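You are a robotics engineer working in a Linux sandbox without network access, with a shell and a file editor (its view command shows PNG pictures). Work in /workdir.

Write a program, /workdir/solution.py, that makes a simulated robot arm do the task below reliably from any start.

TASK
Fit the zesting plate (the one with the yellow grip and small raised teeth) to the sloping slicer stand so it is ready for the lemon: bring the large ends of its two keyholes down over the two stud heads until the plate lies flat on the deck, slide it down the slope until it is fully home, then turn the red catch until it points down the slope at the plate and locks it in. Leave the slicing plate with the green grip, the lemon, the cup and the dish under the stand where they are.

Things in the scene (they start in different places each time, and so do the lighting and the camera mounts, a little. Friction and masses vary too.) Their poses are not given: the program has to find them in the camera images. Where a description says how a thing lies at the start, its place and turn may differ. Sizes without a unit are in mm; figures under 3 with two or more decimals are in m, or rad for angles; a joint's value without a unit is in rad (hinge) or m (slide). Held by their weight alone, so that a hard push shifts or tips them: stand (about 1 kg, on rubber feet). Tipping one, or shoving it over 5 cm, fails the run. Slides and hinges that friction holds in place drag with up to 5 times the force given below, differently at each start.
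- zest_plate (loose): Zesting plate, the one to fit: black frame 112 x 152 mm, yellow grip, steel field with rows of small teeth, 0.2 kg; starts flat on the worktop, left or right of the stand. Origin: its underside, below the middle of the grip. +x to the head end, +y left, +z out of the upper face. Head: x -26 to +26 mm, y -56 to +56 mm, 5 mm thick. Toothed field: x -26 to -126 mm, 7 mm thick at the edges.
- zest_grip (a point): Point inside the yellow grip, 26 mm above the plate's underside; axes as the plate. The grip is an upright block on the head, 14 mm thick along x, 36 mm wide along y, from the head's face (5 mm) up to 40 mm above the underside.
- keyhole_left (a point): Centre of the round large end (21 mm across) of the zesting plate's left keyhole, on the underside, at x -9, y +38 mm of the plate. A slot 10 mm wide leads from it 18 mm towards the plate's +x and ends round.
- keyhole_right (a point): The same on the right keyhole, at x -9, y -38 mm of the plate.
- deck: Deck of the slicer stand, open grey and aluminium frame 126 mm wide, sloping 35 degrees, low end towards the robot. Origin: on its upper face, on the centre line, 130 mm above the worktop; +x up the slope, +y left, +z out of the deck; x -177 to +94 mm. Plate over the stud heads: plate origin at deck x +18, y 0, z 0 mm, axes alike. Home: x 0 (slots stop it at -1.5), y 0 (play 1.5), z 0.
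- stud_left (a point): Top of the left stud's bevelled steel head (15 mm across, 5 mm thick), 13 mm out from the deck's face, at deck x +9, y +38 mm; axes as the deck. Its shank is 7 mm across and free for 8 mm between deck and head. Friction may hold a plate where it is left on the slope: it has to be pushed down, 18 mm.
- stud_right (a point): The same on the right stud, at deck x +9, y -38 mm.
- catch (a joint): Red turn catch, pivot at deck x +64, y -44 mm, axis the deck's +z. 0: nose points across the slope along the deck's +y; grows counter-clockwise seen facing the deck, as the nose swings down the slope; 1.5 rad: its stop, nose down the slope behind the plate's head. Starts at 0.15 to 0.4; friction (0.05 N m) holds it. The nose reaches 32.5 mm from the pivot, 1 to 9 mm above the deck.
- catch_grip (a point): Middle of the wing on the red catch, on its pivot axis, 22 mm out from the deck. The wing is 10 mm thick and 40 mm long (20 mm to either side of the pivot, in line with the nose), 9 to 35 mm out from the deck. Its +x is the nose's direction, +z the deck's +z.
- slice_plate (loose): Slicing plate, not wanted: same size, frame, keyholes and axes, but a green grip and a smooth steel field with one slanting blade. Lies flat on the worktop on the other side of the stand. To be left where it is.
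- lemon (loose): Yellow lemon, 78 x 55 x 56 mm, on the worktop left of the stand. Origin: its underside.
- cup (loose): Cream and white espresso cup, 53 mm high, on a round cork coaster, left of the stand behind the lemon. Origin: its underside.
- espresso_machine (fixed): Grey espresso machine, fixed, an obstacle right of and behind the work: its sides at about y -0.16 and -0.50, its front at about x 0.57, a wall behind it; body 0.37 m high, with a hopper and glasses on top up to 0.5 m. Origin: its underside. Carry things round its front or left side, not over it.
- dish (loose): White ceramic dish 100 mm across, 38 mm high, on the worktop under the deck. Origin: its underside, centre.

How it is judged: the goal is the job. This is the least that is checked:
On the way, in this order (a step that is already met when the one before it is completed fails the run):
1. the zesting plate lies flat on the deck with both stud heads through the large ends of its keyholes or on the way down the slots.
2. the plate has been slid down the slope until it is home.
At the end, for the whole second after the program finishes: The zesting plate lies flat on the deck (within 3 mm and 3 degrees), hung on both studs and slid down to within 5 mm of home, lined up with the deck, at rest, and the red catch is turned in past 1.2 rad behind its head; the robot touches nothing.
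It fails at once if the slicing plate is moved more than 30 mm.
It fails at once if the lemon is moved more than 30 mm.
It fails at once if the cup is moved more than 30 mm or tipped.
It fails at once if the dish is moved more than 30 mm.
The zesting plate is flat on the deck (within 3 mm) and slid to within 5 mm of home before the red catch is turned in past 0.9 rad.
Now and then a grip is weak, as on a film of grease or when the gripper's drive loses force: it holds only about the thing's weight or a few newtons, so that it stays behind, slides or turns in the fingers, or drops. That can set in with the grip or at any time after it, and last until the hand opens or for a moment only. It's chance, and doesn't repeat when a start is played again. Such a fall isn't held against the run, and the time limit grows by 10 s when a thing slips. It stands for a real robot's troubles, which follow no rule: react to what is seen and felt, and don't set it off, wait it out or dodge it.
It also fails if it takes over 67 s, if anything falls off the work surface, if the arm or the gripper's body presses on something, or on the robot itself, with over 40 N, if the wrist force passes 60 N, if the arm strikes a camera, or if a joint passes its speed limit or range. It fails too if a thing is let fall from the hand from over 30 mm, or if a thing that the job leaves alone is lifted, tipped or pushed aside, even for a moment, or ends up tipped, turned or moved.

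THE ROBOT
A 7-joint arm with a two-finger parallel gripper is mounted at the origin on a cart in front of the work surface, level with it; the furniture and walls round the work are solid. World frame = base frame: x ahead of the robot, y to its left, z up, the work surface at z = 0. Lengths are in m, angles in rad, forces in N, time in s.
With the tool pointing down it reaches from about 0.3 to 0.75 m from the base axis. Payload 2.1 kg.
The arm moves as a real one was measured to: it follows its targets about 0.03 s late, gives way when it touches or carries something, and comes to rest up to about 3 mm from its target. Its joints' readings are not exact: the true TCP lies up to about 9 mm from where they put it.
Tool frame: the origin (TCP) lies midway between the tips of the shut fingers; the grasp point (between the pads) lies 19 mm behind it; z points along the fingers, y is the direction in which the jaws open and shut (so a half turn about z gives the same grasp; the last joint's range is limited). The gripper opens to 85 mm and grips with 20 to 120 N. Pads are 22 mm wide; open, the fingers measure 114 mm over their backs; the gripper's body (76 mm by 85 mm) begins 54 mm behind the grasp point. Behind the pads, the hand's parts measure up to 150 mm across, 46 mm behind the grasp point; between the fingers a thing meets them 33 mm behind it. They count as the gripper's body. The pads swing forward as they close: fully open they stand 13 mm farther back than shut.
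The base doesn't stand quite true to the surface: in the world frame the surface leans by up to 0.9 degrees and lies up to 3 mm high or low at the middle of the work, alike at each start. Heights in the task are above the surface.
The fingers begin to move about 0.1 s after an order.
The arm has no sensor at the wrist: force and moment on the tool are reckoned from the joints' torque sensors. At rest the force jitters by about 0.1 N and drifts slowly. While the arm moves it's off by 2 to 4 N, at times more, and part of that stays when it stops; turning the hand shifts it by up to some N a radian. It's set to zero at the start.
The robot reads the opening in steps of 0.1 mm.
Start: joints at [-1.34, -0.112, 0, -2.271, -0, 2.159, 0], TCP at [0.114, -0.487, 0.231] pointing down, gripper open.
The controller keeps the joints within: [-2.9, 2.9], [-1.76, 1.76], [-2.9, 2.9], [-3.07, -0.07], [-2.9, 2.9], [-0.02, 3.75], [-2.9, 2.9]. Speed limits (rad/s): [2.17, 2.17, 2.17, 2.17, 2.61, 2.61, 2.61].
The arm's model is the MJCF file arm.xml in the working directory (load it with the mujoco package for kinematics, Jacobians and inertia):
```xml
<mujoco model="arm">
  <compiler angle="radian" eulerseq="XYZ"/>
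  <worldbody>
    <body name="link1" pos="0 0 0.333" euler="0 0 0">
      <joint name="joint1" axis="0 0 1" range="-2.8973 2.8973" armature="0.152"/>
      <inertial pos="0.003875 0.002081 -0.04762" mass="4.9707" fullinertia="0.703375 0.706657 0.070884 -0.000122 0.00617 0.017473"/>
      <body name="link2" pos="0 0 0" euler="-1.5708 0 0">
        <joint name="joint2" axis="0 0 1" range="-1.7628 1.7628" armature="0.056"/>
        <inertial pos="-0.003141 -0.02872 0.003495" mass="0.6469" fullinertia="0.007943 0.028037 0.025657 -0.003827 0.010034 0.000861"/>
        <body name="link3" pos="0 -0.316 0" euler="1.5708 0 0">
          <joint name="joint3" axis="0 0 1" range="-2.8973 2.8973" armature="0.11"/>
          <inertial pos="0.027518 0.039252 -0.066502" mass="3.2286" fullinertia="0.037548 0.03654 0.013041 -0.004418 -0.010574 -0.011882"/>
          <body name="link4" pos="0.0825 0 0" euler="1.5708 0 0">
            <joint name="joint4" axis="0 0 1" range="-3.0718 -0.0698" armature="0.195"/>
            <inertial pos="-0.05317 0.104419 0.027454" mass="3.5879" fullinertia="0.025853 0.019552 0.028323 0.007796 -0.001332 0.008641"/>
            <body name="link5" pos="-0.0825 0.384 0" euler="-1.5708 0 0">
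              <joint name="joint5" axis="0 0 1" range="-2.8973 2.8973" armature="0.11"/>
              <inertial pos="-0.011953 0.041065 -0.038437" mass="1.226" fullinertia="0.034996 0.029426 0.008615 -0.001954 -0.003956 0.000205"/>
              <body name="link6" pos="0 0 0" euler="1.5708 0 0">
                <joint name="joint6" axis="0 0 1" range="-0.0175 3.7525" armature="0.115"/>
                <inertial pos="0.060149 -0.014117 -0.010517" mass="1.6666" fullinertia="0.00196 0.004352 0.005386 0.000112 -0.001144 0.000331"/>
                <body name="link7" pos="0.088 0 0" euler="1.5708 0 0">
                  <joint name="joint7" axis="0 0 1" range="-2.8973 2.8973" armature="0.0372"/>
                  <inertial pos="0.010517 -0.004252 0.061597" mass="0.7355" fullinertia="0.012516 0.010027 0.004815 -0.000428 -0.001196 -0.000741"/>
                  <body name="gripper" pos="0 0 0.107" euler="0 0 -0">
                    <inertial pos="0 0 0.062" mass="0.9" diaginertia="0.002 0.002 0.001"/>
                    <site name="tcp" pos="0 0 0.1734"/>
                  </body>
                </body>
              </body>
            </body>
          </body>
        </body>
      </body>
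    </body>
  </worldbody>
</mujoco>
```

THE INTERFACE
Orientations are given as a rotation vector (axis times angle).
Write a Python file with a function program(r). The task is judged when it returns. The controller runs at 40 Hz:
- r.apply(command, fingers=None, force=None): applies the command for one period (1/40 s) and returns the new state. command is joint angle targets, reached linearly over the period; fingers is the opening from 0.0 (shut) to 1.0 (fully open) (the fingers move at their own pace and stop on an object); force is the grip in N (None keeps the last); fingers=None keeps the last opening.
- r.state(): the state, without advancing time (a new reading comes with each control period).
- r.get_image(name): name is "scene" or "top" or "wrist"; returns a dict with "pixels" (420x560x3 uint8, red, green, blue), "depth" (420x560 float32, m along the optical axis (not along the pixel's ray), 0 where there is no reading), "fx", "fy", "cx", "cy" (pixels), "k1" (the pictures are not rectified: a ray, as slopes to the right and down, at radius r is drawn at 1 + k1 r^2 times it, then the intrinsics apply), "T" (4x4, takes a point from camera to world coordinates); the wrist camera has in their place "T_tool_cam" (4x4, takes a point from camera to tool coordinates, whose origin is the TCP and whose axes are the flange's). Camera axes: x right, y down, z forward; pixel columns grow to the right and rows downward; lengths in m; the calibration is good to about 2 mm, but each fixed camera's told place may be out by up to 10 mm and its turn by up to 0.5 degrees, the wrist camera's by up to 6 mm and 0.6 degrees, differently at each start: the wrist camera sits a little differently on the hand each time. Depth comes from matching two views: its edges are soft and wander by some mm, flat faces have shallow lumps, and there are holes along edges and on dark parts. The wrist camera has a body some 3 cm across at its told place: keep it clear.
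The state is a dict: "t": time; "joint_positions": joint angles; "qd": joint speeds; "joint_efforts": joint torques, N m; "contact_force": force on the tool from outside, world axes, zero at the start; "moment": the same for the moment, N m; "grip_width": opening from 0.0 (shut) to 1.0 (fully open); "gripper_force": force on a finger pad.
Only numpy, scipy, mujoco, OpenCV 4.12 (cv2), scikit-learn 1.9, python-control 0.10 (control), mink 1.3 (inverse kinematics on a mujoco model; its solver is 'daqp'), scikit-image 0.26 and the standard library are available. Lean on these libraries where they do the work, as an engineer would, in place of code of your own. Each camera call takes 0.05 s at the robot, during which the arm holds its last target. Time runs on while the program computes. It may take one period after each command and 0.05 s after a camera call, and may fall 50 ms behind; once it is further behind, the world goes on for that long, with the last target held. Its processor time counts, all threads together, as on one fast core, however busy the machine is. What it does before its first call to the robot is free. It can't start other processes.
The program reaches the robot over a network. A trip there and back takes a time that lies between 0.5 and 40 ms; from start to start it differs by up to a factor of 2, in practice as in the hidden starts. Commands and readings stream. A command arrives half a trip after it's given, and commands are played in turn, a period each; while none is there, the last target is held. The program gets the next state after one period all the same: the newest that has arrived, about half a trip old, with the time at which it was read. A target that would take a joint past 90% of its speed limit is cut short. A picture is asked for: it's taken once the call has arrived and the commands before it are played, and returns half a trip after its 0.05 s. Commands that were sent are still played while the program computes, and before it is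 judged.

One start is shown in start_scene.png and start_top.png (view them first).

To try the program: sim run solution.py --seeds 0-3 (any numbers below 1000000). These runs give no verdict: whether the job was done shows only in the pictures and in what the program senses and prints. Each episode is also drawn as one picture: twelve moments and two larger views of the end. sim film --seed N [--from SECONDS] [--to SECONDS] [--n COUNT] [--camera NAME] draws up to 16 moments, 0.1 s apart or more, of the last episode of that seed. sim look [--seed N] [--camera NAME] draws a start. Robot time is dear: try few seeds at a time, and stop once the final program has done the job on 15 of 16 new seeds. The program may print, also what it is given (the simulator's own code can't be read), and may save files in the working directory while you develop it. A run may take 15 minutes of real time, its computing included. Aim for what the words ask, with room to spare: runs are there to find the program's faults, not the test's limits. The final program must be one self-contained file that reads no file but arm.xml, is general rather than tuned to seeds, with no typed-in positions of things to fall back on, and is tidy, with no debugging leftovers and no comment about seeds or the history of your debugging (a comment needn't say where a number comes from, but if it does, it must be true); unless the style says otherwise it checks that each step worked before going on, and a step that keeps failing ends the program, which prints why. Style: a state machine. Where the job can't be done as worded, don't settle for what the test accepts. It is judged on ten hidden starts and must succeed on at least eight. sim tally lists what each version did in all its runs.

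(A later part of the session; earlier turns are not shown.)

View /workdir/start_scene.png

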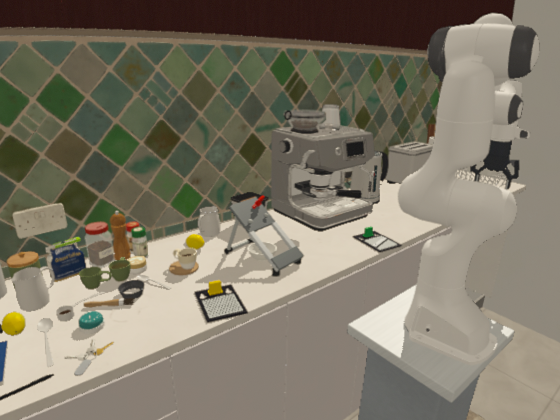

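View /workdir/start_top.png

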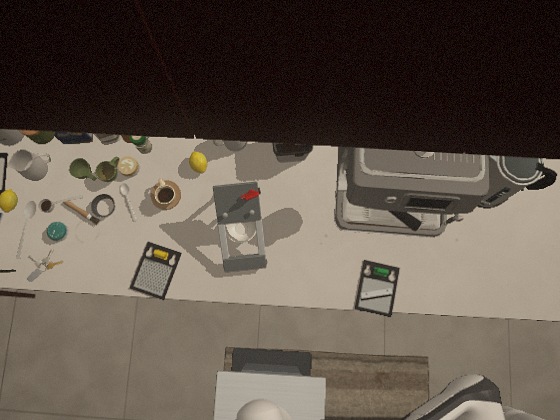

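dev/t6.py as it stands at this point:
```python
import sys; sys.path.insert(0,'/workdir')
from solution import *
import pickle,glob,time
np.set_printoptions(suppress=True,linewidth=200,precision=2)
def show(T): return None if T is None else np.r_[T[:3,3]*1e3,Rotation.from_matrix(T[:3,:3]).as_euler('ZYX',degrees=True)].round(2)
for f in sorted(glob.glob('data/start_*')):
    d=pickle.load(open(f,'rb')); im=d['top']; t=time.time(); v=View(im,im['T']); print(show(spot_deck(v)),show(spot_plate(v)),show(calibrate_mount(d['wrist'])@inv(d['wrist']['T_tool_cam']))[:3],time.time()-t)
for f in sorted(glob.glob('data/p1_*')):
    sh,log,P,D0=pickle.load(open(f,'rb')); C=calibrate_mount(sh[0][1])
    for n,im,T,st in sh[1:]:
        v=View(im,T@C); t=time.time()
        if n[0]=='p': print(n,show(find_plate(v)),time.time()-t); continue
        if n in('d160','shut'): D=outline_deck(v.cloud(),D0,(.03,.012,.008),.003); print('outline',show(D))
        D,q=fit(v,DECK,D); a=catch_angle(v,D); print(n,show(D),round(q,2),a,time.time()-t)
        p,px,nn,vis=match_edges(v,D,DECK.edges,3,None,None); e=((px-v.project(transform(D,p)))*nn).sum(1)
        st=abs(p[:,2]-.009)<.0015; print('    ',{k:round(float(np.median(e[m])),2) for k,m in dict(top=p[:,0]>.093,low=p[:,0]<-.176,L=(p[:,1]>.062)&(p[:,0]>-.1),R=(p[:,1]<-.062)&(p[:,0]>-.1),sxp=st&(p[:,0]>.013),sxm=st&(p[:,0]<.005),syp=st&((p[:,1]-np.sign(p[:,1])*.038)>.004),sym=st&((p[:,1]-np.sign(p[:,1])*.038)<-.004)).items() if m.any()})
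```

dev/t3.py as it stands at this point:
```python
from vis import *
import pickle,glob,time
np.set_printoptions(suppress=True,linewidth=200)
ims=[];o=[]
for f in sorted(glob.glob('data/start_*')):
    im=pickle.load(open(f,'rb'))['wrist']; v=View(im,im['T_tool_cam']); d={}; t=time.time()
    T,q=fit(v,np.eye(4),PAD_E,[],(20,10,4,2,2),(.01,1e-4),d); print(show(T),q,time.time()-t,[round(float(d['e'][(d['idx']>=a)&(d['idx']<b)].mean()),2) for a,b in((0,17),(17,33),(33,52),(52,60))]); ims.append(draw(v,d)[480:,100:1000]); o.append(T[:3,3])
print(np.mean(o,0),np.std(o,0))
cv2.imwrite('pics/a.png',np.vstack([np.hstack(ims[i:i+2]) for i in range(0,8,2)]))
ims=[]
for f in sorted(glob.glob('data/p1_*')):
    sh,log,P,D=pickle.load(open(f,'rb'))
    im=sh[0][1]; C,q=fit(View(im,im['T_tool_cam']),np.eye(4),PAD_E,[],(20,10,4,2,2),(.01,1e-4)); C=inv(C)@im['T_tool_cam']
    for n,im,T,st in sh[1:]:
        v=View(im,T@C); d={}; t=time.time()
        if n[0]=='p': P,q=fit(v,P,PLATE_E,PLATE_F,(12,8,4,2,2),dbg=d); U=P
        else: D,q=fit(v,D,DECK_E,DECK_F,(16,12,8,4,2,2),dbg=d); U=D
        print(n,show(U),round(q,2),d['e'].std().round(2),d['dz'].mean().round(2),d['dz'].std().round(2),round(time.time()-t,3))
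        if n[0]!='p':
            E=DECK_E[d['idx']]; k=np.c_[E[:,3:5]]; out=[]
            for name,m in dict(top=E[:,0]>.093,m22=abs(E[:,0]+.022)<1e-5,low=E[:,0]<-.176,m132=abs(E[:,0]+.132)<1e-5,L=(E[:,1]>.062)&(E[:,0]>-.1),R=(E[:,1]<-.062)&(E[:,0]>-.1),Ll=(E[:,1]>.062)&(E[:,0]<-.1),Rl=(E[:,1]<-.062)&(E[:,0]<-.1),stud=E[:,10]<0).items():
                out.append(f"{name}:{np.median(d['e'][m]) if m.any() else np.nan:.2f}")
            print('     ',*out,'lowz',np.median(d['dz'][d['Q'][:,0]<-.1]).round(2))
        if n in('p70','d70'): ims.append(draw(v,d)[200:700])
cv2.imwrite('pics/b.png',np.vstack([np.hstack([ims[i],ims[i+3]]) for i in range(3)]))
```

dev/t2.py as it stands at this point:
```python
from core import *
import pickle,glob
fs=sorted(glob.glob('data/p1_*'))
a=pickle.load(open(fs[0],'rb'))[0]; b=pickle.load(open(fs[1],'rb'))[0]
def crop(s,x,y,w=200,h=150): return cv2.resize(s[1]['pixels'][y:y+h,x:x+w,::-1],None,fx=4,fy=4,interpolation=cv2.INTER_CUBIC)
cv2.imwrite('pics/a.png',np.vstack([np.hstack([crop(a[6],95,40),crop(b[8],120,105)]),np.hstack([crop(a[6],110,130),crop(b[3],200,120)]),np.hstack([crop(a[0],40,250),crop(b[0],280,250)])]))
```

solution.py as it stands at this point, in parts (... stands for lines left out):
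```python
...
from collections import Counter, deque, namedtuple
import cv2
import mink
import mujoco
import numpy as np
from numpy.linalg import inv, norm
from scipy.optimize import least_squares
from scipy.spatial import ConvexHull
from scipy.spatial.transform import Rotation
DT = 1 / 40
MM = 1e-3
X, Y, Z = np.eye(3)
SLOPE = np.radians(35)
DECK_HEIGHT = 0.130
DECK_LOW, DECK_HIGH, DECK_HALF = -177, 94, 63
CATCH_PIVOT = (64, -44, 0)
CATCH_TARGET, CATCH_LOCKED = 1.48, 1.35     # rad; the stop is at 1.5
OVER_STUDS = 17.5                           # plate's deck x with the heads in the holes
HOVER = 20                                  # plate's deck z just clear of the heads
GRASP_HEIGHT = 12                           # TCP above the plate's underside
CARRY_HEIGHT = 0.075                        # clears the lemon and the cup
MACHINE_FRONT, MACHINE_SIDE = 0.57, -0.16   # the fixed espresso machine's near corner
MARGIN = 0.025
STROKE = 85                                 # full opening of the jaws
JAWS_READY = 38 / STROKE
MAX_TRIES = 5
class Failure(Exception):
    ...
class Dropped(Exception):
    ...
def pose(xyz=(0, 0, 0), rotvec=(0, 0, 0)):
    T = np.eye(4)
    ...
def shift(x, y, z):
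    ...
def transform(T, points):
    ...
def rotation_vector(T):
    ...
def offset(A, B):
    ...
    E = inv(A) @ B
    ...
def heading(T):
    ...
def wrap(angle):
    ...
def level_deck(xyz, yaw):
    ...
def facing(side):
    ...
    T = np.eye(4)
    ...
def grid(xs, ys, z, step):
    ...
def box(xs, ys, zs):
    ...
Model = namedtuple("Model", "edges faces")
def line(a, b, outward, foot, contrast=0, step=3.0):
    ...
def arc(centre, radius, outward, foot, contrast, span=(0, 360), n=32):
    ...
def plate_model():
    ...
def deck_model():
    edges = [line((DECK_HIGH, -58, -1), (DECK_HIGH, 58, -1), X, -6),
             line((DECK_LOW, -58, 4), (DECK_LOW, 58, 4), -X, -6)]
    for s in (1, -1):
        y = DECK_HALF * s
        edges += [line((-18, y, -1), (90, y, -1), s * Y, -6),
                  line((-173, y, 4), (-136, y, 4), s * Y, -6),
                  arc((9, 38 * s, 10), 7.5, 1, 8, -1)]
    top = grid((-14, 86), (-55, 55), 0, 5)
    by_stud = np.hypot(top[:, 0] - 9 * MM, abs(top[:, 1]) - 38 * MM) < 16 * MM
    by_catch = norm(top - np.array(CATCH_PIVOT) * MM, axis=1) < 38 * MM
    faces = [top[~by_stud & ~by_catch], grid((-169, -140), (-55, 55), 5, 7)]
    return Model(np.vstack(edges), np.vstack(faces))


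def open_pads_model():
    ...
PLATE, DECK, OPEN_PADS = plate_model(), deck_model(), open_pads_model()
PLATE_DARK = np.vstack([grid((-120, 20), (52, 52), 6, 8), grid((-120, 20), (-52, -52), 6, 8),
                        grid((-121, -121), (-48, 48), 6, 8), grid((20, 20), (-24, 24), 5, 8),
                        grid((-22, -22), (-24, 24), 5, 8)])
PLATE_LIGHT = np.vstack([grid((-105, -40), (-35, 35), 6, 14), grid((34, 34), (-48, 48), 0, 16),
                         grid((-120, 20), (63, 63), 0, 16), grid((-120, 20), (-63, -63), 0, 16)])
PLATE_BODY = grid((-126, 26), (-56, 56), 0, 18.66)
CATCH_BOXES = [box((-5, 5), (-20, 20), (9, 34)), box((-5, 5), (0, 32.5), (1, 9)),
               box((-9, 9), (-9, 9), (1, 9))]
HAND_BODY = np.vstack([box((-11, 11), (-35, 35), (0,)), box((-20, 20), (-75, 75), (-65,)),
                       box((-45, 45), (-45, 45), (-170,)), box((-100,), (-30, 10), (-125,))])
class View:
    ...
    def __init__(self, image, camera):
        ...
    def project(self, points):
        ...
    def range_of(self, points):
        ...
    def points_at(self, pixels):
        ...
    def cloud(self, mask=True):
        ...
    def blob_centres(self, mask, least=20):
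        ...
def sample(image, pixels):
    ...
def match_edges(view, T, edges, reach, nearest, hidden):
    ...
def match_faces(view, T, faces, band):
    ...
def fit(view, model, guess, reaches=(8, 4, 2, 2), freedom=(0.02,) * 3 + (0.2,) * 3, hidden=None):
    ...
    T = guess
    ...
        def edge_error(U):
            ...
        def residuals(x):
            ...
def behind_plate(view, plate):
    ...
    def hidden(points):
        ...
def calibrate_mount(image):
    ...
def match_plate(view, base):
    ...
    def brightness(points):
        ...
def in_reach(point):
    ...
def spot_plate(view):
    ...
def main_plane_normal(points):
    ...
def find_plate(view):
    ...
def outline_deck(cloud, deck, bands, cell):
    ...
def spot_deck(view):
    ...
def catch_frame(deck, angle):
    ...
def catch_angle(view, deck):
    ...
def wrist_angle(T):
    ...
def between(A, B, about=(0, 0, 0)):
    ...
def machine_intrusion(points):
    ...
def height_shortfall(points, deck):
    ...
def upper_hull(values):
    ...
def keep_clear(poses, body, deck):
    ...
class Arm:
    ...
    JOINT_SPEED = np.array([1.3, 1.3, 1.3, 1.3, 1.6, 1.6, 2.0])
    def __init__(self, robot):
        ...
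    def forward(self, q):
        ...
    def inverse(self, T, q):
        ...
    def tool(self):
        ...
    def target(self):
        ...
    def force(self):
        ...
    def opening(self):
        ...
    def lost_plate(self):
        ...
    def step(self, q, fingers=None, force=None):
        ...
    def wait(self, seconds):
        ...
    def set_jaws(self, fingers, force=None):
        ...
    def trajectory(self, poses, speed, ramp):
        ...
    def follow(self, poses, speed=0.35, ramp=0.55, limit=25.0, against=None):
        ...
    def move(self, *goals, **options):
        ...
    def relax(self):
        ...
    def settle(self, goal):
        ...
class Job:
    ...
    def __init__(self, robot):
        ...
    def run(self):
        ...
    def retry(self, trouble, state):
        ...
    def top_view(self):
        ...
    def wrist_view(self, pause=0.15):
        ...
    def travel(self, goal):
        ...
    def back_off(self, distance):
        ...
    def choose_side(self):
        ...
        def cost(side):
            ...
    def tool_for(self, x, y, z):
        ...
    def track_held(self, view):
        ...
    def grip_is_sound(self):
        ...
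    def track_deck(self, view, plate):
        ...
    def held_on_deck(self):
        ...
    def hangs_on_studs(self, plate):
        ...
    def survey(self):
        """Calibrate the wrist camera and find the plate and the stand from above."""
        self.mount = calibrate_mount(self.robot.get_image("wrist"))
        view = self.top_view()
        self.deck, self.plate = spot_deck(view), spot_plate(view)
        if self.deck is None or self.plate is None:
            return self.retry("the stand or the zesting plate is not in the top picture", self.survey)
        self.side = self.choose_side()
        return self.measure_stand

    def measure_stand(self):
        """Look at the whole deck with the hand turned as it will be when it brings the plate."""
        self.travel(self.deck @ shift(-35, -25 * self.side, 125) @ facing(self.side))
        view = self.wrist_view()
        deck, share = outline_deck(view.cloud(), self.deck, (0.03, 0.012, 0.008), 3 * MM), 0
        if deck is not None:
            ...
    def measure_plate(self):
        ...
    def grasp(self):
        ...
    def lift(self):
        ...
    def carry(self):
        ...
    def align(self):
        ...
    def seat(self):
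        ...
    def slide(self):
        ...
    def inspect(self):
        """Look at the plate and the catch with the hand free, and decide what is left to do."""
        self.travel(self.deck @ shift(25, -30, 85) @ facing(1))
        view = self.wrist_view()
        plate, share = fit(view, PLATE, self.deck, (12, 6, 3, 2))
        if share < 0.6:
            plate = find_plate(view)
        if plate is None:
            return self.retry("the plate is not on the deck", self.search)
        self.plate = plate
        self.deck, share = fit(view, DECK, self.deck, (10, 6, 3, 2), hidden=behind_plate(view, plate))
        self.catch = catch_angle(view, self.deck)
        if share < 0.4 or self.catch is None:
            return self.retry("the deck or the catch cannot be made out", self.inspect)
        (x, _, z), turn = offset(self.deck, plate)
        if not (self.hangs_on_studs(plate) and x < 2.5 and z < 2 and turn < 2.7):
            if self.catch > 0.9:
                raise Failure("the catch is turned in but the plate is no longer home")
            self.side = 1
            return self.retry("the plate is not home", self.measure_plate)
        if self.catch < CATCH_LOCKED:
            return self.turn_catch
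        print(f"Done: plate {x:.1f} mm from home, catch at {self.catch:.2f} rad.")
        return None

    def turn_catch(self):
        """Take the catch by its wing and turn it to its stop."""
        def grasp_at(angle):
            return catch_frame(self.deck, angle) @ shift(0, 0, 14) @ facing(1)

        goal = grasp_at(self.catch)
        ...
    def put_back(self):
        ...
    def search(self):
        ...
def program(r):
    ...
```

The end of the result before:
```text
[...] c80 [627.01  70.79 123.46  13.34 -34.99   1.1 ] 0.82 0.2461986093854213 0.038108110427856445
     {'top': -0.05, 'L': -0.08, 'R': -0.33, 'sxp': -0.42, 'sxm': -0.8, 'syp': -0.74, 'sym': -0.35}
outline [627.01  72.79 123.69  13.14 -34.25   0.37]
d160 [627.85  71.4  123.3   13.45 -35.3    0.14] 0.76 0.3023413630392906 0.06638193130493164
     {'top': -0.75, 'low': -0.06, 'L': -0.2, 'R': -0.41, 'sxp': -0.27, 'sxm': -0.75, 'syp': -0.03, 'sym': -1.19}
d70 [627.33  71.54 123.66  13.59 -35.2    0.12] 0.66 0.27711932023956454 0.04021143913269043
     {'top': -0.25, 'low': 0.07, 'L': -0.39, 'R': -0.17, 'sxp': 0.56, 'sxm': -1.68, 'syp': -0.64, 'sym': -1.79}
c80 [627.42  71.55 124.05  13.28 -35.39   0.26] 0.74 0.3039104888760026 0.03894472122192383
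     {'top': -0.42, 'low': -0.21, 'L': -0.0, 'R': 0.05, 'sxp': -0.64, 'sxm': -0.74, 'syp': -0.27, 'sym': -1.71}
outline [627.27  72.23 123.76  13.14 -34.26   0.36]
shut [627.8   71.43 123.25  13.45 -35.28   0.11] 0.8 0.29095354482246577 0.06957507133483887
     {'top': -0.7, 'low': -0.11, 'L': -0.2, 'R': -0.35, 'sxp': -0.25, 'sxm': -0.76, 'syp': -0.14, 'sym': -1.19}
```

```bash
cd /workdir; sed -i 's/arc((9, 38 \* s, 10), 7.5, 1, 8, -1)/arc((9, 38 * s, 10), 7.3, 1, np.nan, -1)/' solution.py; OMP_NUM_THREADS=1 python dev/t6.py | grep -A1 '^d70'
cat > dev/dbg.py <<'E'

import pickle, time, os
np.set_printoptions(suppress=True,linewidth=200,precision=2)
SHOTS=[];LOG=[];CUR=['']
def _show(T): return np.r_[T[:3,3]*1e3,Rotation.from_matrix(T[:3,:3]).as_euler('ZYX',degrees=True)].round(1)
def _wrapstate(n):
    f=getattr(Job,n)
    def g(self):
        CUR[0]=n; print(f"[{self.arm.state['t']:.1f}] {n}"+(f" side {self.side} plate {_show(self.plate)} deck {_show(self.deck)}" if n in('measure_stand','grasp') else '')+(f" held {_show(inv(self.held)@inv(facing(self.side)))} w {self.arm.opening:.1f}" if n in('lift','carry','align','put_back') else '')+(f" catch {self.catch:.2f} plate {offset(self.deck,self.plate)}" if n=='turn_catch' else '')); return f(self)
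    g.__name__=n; setattr(Job,n,g)
for n in 'survey measure_stand measure_plate grasp lift carry align seat slide inspect turn_catch put_back search'.split(): _wrapstate(n)
_wv=Job.wrist_view
def wv(self,*a):
    v=_wv(self,*a); SHOTS.append((f"{CUR[0]} {self.arm.state['t']:.1f}",dict(pixels=v.rgb.astype('u1'),depth=v.depth,fx=v.focal[0],fy=v.focal[1],cx=v.centre[0],cy=v.centre[1],k1=v.k1),v.camera,self.arm.tool,self.deck,self.held)); return v
Job.wrist_view=wv
_h=Job.held_on_deck
def h(self):
    d=self.deck; o=_h(self); print('    on deck',o and (o[0].round(1),round(float(o[1]),2)),'deck moved',_show(inv(d)@self.deck)[:4],'shares',SH[-2:]); return o
Job.held_on_deck=h
SH=[];_fit=fit
def fit(*a,**k):
    o=_fit(*a,**k); SH.append(round(float(o[1]),2)); return o
_st=Arm.step
def st(self,q,*a,**k):
    _st(self,q,*a,**k); LOG.append((CUR[0],q,self.state))
Arm.step=st
_p=program
def program(r):
    try: _p(r)
    finally:
        print('shares',SH)
        name=f'/workdir/data/run_{time.time_ns()%10**12}.pkl'; pickle.dump((SHOTS,LOG),open(name,'wb')); print(name)
E
cat > dev/go.sh <<'E'
cat solution.py dev/dbg.py > dev/logged.py; sim run dev/logged.py --seeds $1
E
sh dev/go.sh 0-1
```

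```text
d70 [608.43 152.74 124.71 -13.45 -34.67   0.27] 0.85 0.2698266329414499 0.04173421859741211
     {'top': -0.09, 'low': -0.02, 'L': 0.25, 'R': 0.04, 'sxp': 0.21, 'sxm': -0.42, 'syp': -0.37, 'sym': 0.54}
--
d70 [610.22 153.34 125.54 -13.41 -35.65   0.31] 0.85 0.27300279310969766 0.04219341278076172
     {'top': -0.37, 'low': -0.07, 'L': -0.11, 'R': 0.14, 'sxp': 0.69, 'sxm': -0.36, 'syp': 0.91, 'sym': -0.36}
--
d70 [627.35  71.02 123.4   13.54 -35.21   0.32] 0.76 0.28344727560345656 0.04112839698791504
     {'top': -0.35, 'low': -0.28, 'L': 0.13, 'R': -0.01, 'sxp': 0.27, 'sxm': -0.76, 'syp': -0.37, 'sym': 0.54}
--
d70 [627.45  71.59 123.79  13.62 -35.15  -0.01] 0.71 0.2849740217003228 0.04193758964538574
     {'top': -0.43, 'low': 0.03, 'L': -0.33, 'R': -0.13, 'sxp': 0.56, 'sxm': -0.69, 'syp': 0.07, 'sym': -0.48}
seed 0: ran (9.96 s, 0.22 s of it while the program computed)
  peaks (forces smoothed over 0.04 s; joint_speed as a share of its limit): {'wrist_N': 4.95, 'joint_speed': 0.78}
  printed:
    [0.0] survey
    [0.0] measure_stand side 1 plate [ 452.4 -285.8    0.    12.     0.     0. ] deck [616.8 154.9 130.  -13.6 -35.    0. ]
    [3.4] measure_plate
    [5.9] grasp side 1 plate [ 448.8 -281.1  -10.8   13.     0.     0.4] deck [608.3 151.9 122.  -13.4 -34.5   0.3]
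    [7.9] lift held [ 0.2 -0.4 10.5 -0.2 -0.  -0.2] w 12.8
    [8.6] carry held [ 0.2 -0.5 10.5 -0.3 -0.  -0.2] w 12.8
    Stopped: the tool cannot reach [0.58 0.14 0.17] at the turn it needs.
    shares [0.89, 0.87, 0.98, 0.74, 0.74]
    /workdir/data/run_801293420215.pkl
seed 1: ran (29.69 s, 0.23 s of it while the program computed)
  peaks (forces smoothed over 0.04 s; joint_speed as a share of its limit): {'wrist_N': 7.68, 'joint_speed': 0.78}
  printed:
    [0.0] survey
    [0.0] measure_stand side 1 plate [442.6 377.8   0.   -8.    0.    0. ] deck [620.2  81.3 130.   14.3 -35.    0. ]
    [2.9] measure_plate
    [5.0] grasp side 1 plate [443.7 368.   -5.2  -5.1  -0.1  -0. ] deck [627.4  71.2 123.2  13.4 -35.1   0.5]
    [7.1] lift held [ 0.2 -0.5 11.1 -0.3 -0.1  0.1] w 12.6
    [7.8] carry held [ 0.2 -0.5 11.1 -0.3 -0.1  0.1] w 12.6
    [10.1] align held [ 0.3 -0.6 11.  -0.2 -0.1  0.1] w 12.6
        on deck (array([16.3, -1.4, 17.8]), 0.28) deck moved [ 0.4  1.2  1.  -0.1] shares [0.81, 0.81]
        on deck (array([17.3,  0.9, 20.4]), 0.3) deck moved [-0.2 -0.6 -0.3  0. ] shares [0.78, 0.86]
        on deck (array([16.9,  0.6, 20.4]), 0.35) deck moved [ 0.3  0.  -0.  -0. ] shares [0.78, 0.84]
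        on deck (array([18.2, -0.2, 20.9]), 0.18) deck moved [-0.1 -0.  -0.1  0. ] shares [0.82, 0.89]
    [12.5] seat
        on deck (array([20.9, -8.5, 13.2]), 1.1) deck moved [ 0.6  0.7 -0.  -0.2] shares [0.74, 0.9]
    13.8 s: the plate did not come down flat on the deck; going to align
    [13.8] align held [ 0.3 -0.7 11.  -0.1 -0.2 -0.3] w 12.6
        on deck (array([15.5,  0.4, 19.2]), 0.64) deck moved [-0.1 -0.6 -0.2  0.1] shares [0.76, 0.87]
        on deck (array([19. ,  0.9, 19.9]), 0.09) deck moved [-0.3 -0.6 -0.1 -0. ] shares [0.75, 0.86]
        on deck (array([17.3, -1. , 19.6]), 0.3) deck moved [0.4 0.5 0.  0. ] shares [0.76, 0.82]
        on deck (array([18.1,  0.5, 20.1]), 0.21) deck moved [-0.  -0.2  0.1 -0. ] shares [0.8, 0.85]
    [16.3] seat
        on deck (array([18.7, -7.4, 12.9]), 0.96) deck moved [ 0.7  0.9 -0.2 -0.1] shares [0.75, 0.85]
    17.7 s: the plate did not come down flat on the deck; going to align
    [17.7] align held [ 0.3 -0.7 11.  -0.2 -0.2 -0.3] w 12.6
        on deck (array([15.2,  0.2, 19. ]), 0.68) deck moved [-0.  -0.6 -0.2  0. ] shares [0.75, 0.9]
        on deck (array([19.4,  1.4, 19.9]), 0.2) deck moved [-0.6 -0.8 -0.1 -0. ] shares [0.73, 0.82]
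        on deck (array([16.5, -1.5, 19.7]), 0.32) deck moved [0.8 1.2 0.2 0. ] shares [0.75, 0.83]
        on deck (array([18.2,  0.5, 20.4]), 0.18) deck moved [-0.3 -0.6 -0.2 -0. ] shares [0.79, 0.9]
    [20.2] seat
        on deck (array([19.5, -9. , 13.4]), 1.21) deck moved [ 0.5  1.  -0.2 -0.1] shares [0.75, 0.91]
    21.5 s: the plate did not come down flat on the deck; going to align
    [21.5] align held [ 0.3 -0.6 11.1 -0.2 -0.2 -0.1] w 12.6
        on deck (array([15.5,  0.8, 18.9]), 0.61) deck moved [-0.1 -0.9 -0.1  0.1] shares [0.76, 0.83]
        on deck (array([18.5,  0.5, 19.8]), 0.2) deck moved [ 0.  -0.3 -0.1 -0. ] shares [0.73, 0.9]
        on deck (array([17.7, -0.7, 19.9]), 0.11) deck moved [0.1 0.5 0.1 0. ] shares [0.81, 0.89]
    [23.1] seat
        on deck (array([18.8, -7.5, 12.9]), 0.95) deck moved [ 0.6  0.3 -0.3 -0.2] shares [0.73, 0.88]
    24.5 s: the plate did not come down flat on the deck; going to align
    [24.5] align held [ 0.3 -0.7 11.  -0.2 -0.2 -0.2] w 12.6
        on deck (array([15.2,  0.2, 18.9]), 0.59) deck moved [-0.  -0.5 -0.2  0.1] shares [0.76, 0.85]
        on deck (array([19.2,  1.2, 19.9]), 0.11) deck moved [-0.2 -0.6 -0.  -0.1] shares [0.79, 0.85]
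        on deck (array([17.5, -1.5, 19.4]), 0.32) deck moved [0.3 1.2 0.3 0.1] shares [0.8, 0.8]
        on deck (array([18.2,  1.3, 20.3]), 0.29) deck moved [-0.3 -1.2 -0.2 -0. ] shares [0.75, 0.82]
    [27.0] seat
        on deck (array([18.5, -8.4, 13.1]), 1.0) deck moved [ 0.7  1.3 -0.  -0.1] shares [0.75, 0.88]
    28.4 s: the plate did not come down flat on the deck; going to align
    Stopped: align was tried 5 times; last trouble: the plate did not come down flat on the deck.
    shares [0.92, 0.81, 0.97, 0.75, 0.8, 0.75, 0.81, 0.81, 0.78, 0.86, 0.78, 0.84, 0.82, 0.89, 0.74, 0.9, 0.76, 0.87, 0.75, 0.86, 0.76, 0.82, 0.8, 0.85, 0.75, 0.85, 0.75, 0.9, 0.73, 0.82, 0.75, 0.83, 0.79, 0.9, 0.75, 0.91, 0.76, 0.83, 0.73, 0.9, 0.81, 0.89, 0.73, 0.88, 0.76, 0.85, 0.79, 0.85, 0.8, 0.8, 0.75, 0.82, 0.75, 0.88]
    /workdir/data/run_826375352690.pkl
seed 0 drawn, picture: /workdir/pics/film_12_0.png
seed 1 drawn, picture: /workdir/pics/film_12_1.png
2 run
```

```bash
cd /workdir; cat > dev/plot.py <<'E'
import sys; sys.path.insert(0,'/workdir')
from solution import *
import pickle
import matplotlib; matplotlib.use('Agg'); import matplotlib.pyplot as plt
sh,log=pickle.load(open(sys.argv[1],'rb')); t0,t1=map(float,sys.argv[2:4])
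class R:
    def state(s): return dict(joint_positions=np.zeros(7),contact_force=np.zeros(3))
a=Arm(R()); D=sh[-1][4]; log=[l for l in log if t0<l[2]['t']<t1]; t=[l[2]['t'] for l in log]
fig,ax=plt.subplots(6,1,figsize=(18,16),sharex=True)
C=np.array([(inv(D)@a.forward(l[1]))[:3,3] for l in log])*1e3; M=np.array([(inv(D)@a.forward(l[2]['joint_positions']))[:3,3] for l in log])*1e3
ax[0].plot(t,C,'--'); ax[0].set_prop_cycle(None); ax[0].plot(t,M); ax[0].set_ylim(-50,70); ax[0].legend('xyz')
ax[1].plot(t,M-C); ax[1].set_ylim(-6,6)
ax[2].plot(t,[l[1] for l in log]); ax[2].legend(range(1,8))
ax[3].plot(t,[(l[2]['joint_positions']-l[1])*1e3 for l in log]); ax[3].set_ylim(-25,25)
ax[4].plot(t,[l[2]['contact_force']@D[:3,:3] for l in log]); ax[5].plot(t,[(l[2]['grip_width']*85,l[2]['gripper_force']) for l in log])
for i in range(1,len(log)):
    if log[i][0]!=log[i-1][0]: ax[0].text(t[i],60,log[i][0]); [x.axvline(t[i],c='k',lw=.5) for x in ax]
[x.grid() for x in ax]; plt.tight_layout(); plt.savefig('pics/b.png',dpi=90)
E
python dev/plot.py data/run_826375352690.pkl 7 18; python - <<'E'
import pickle,cv2,numpy as np
sh=pickle.load(open('data/run_826375352690.pkl','rb'))[0]
ims=[s[1]['pixels'][...,::-1] for s in sh[:9]]
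cv2.imwrite('pics/a.png',np.vstack([np.hstack(ims[i:i+3]) for i in range(0,9,3)]))
E
```

View /workdir/pics/b.png

View /workdir/pics/a.png

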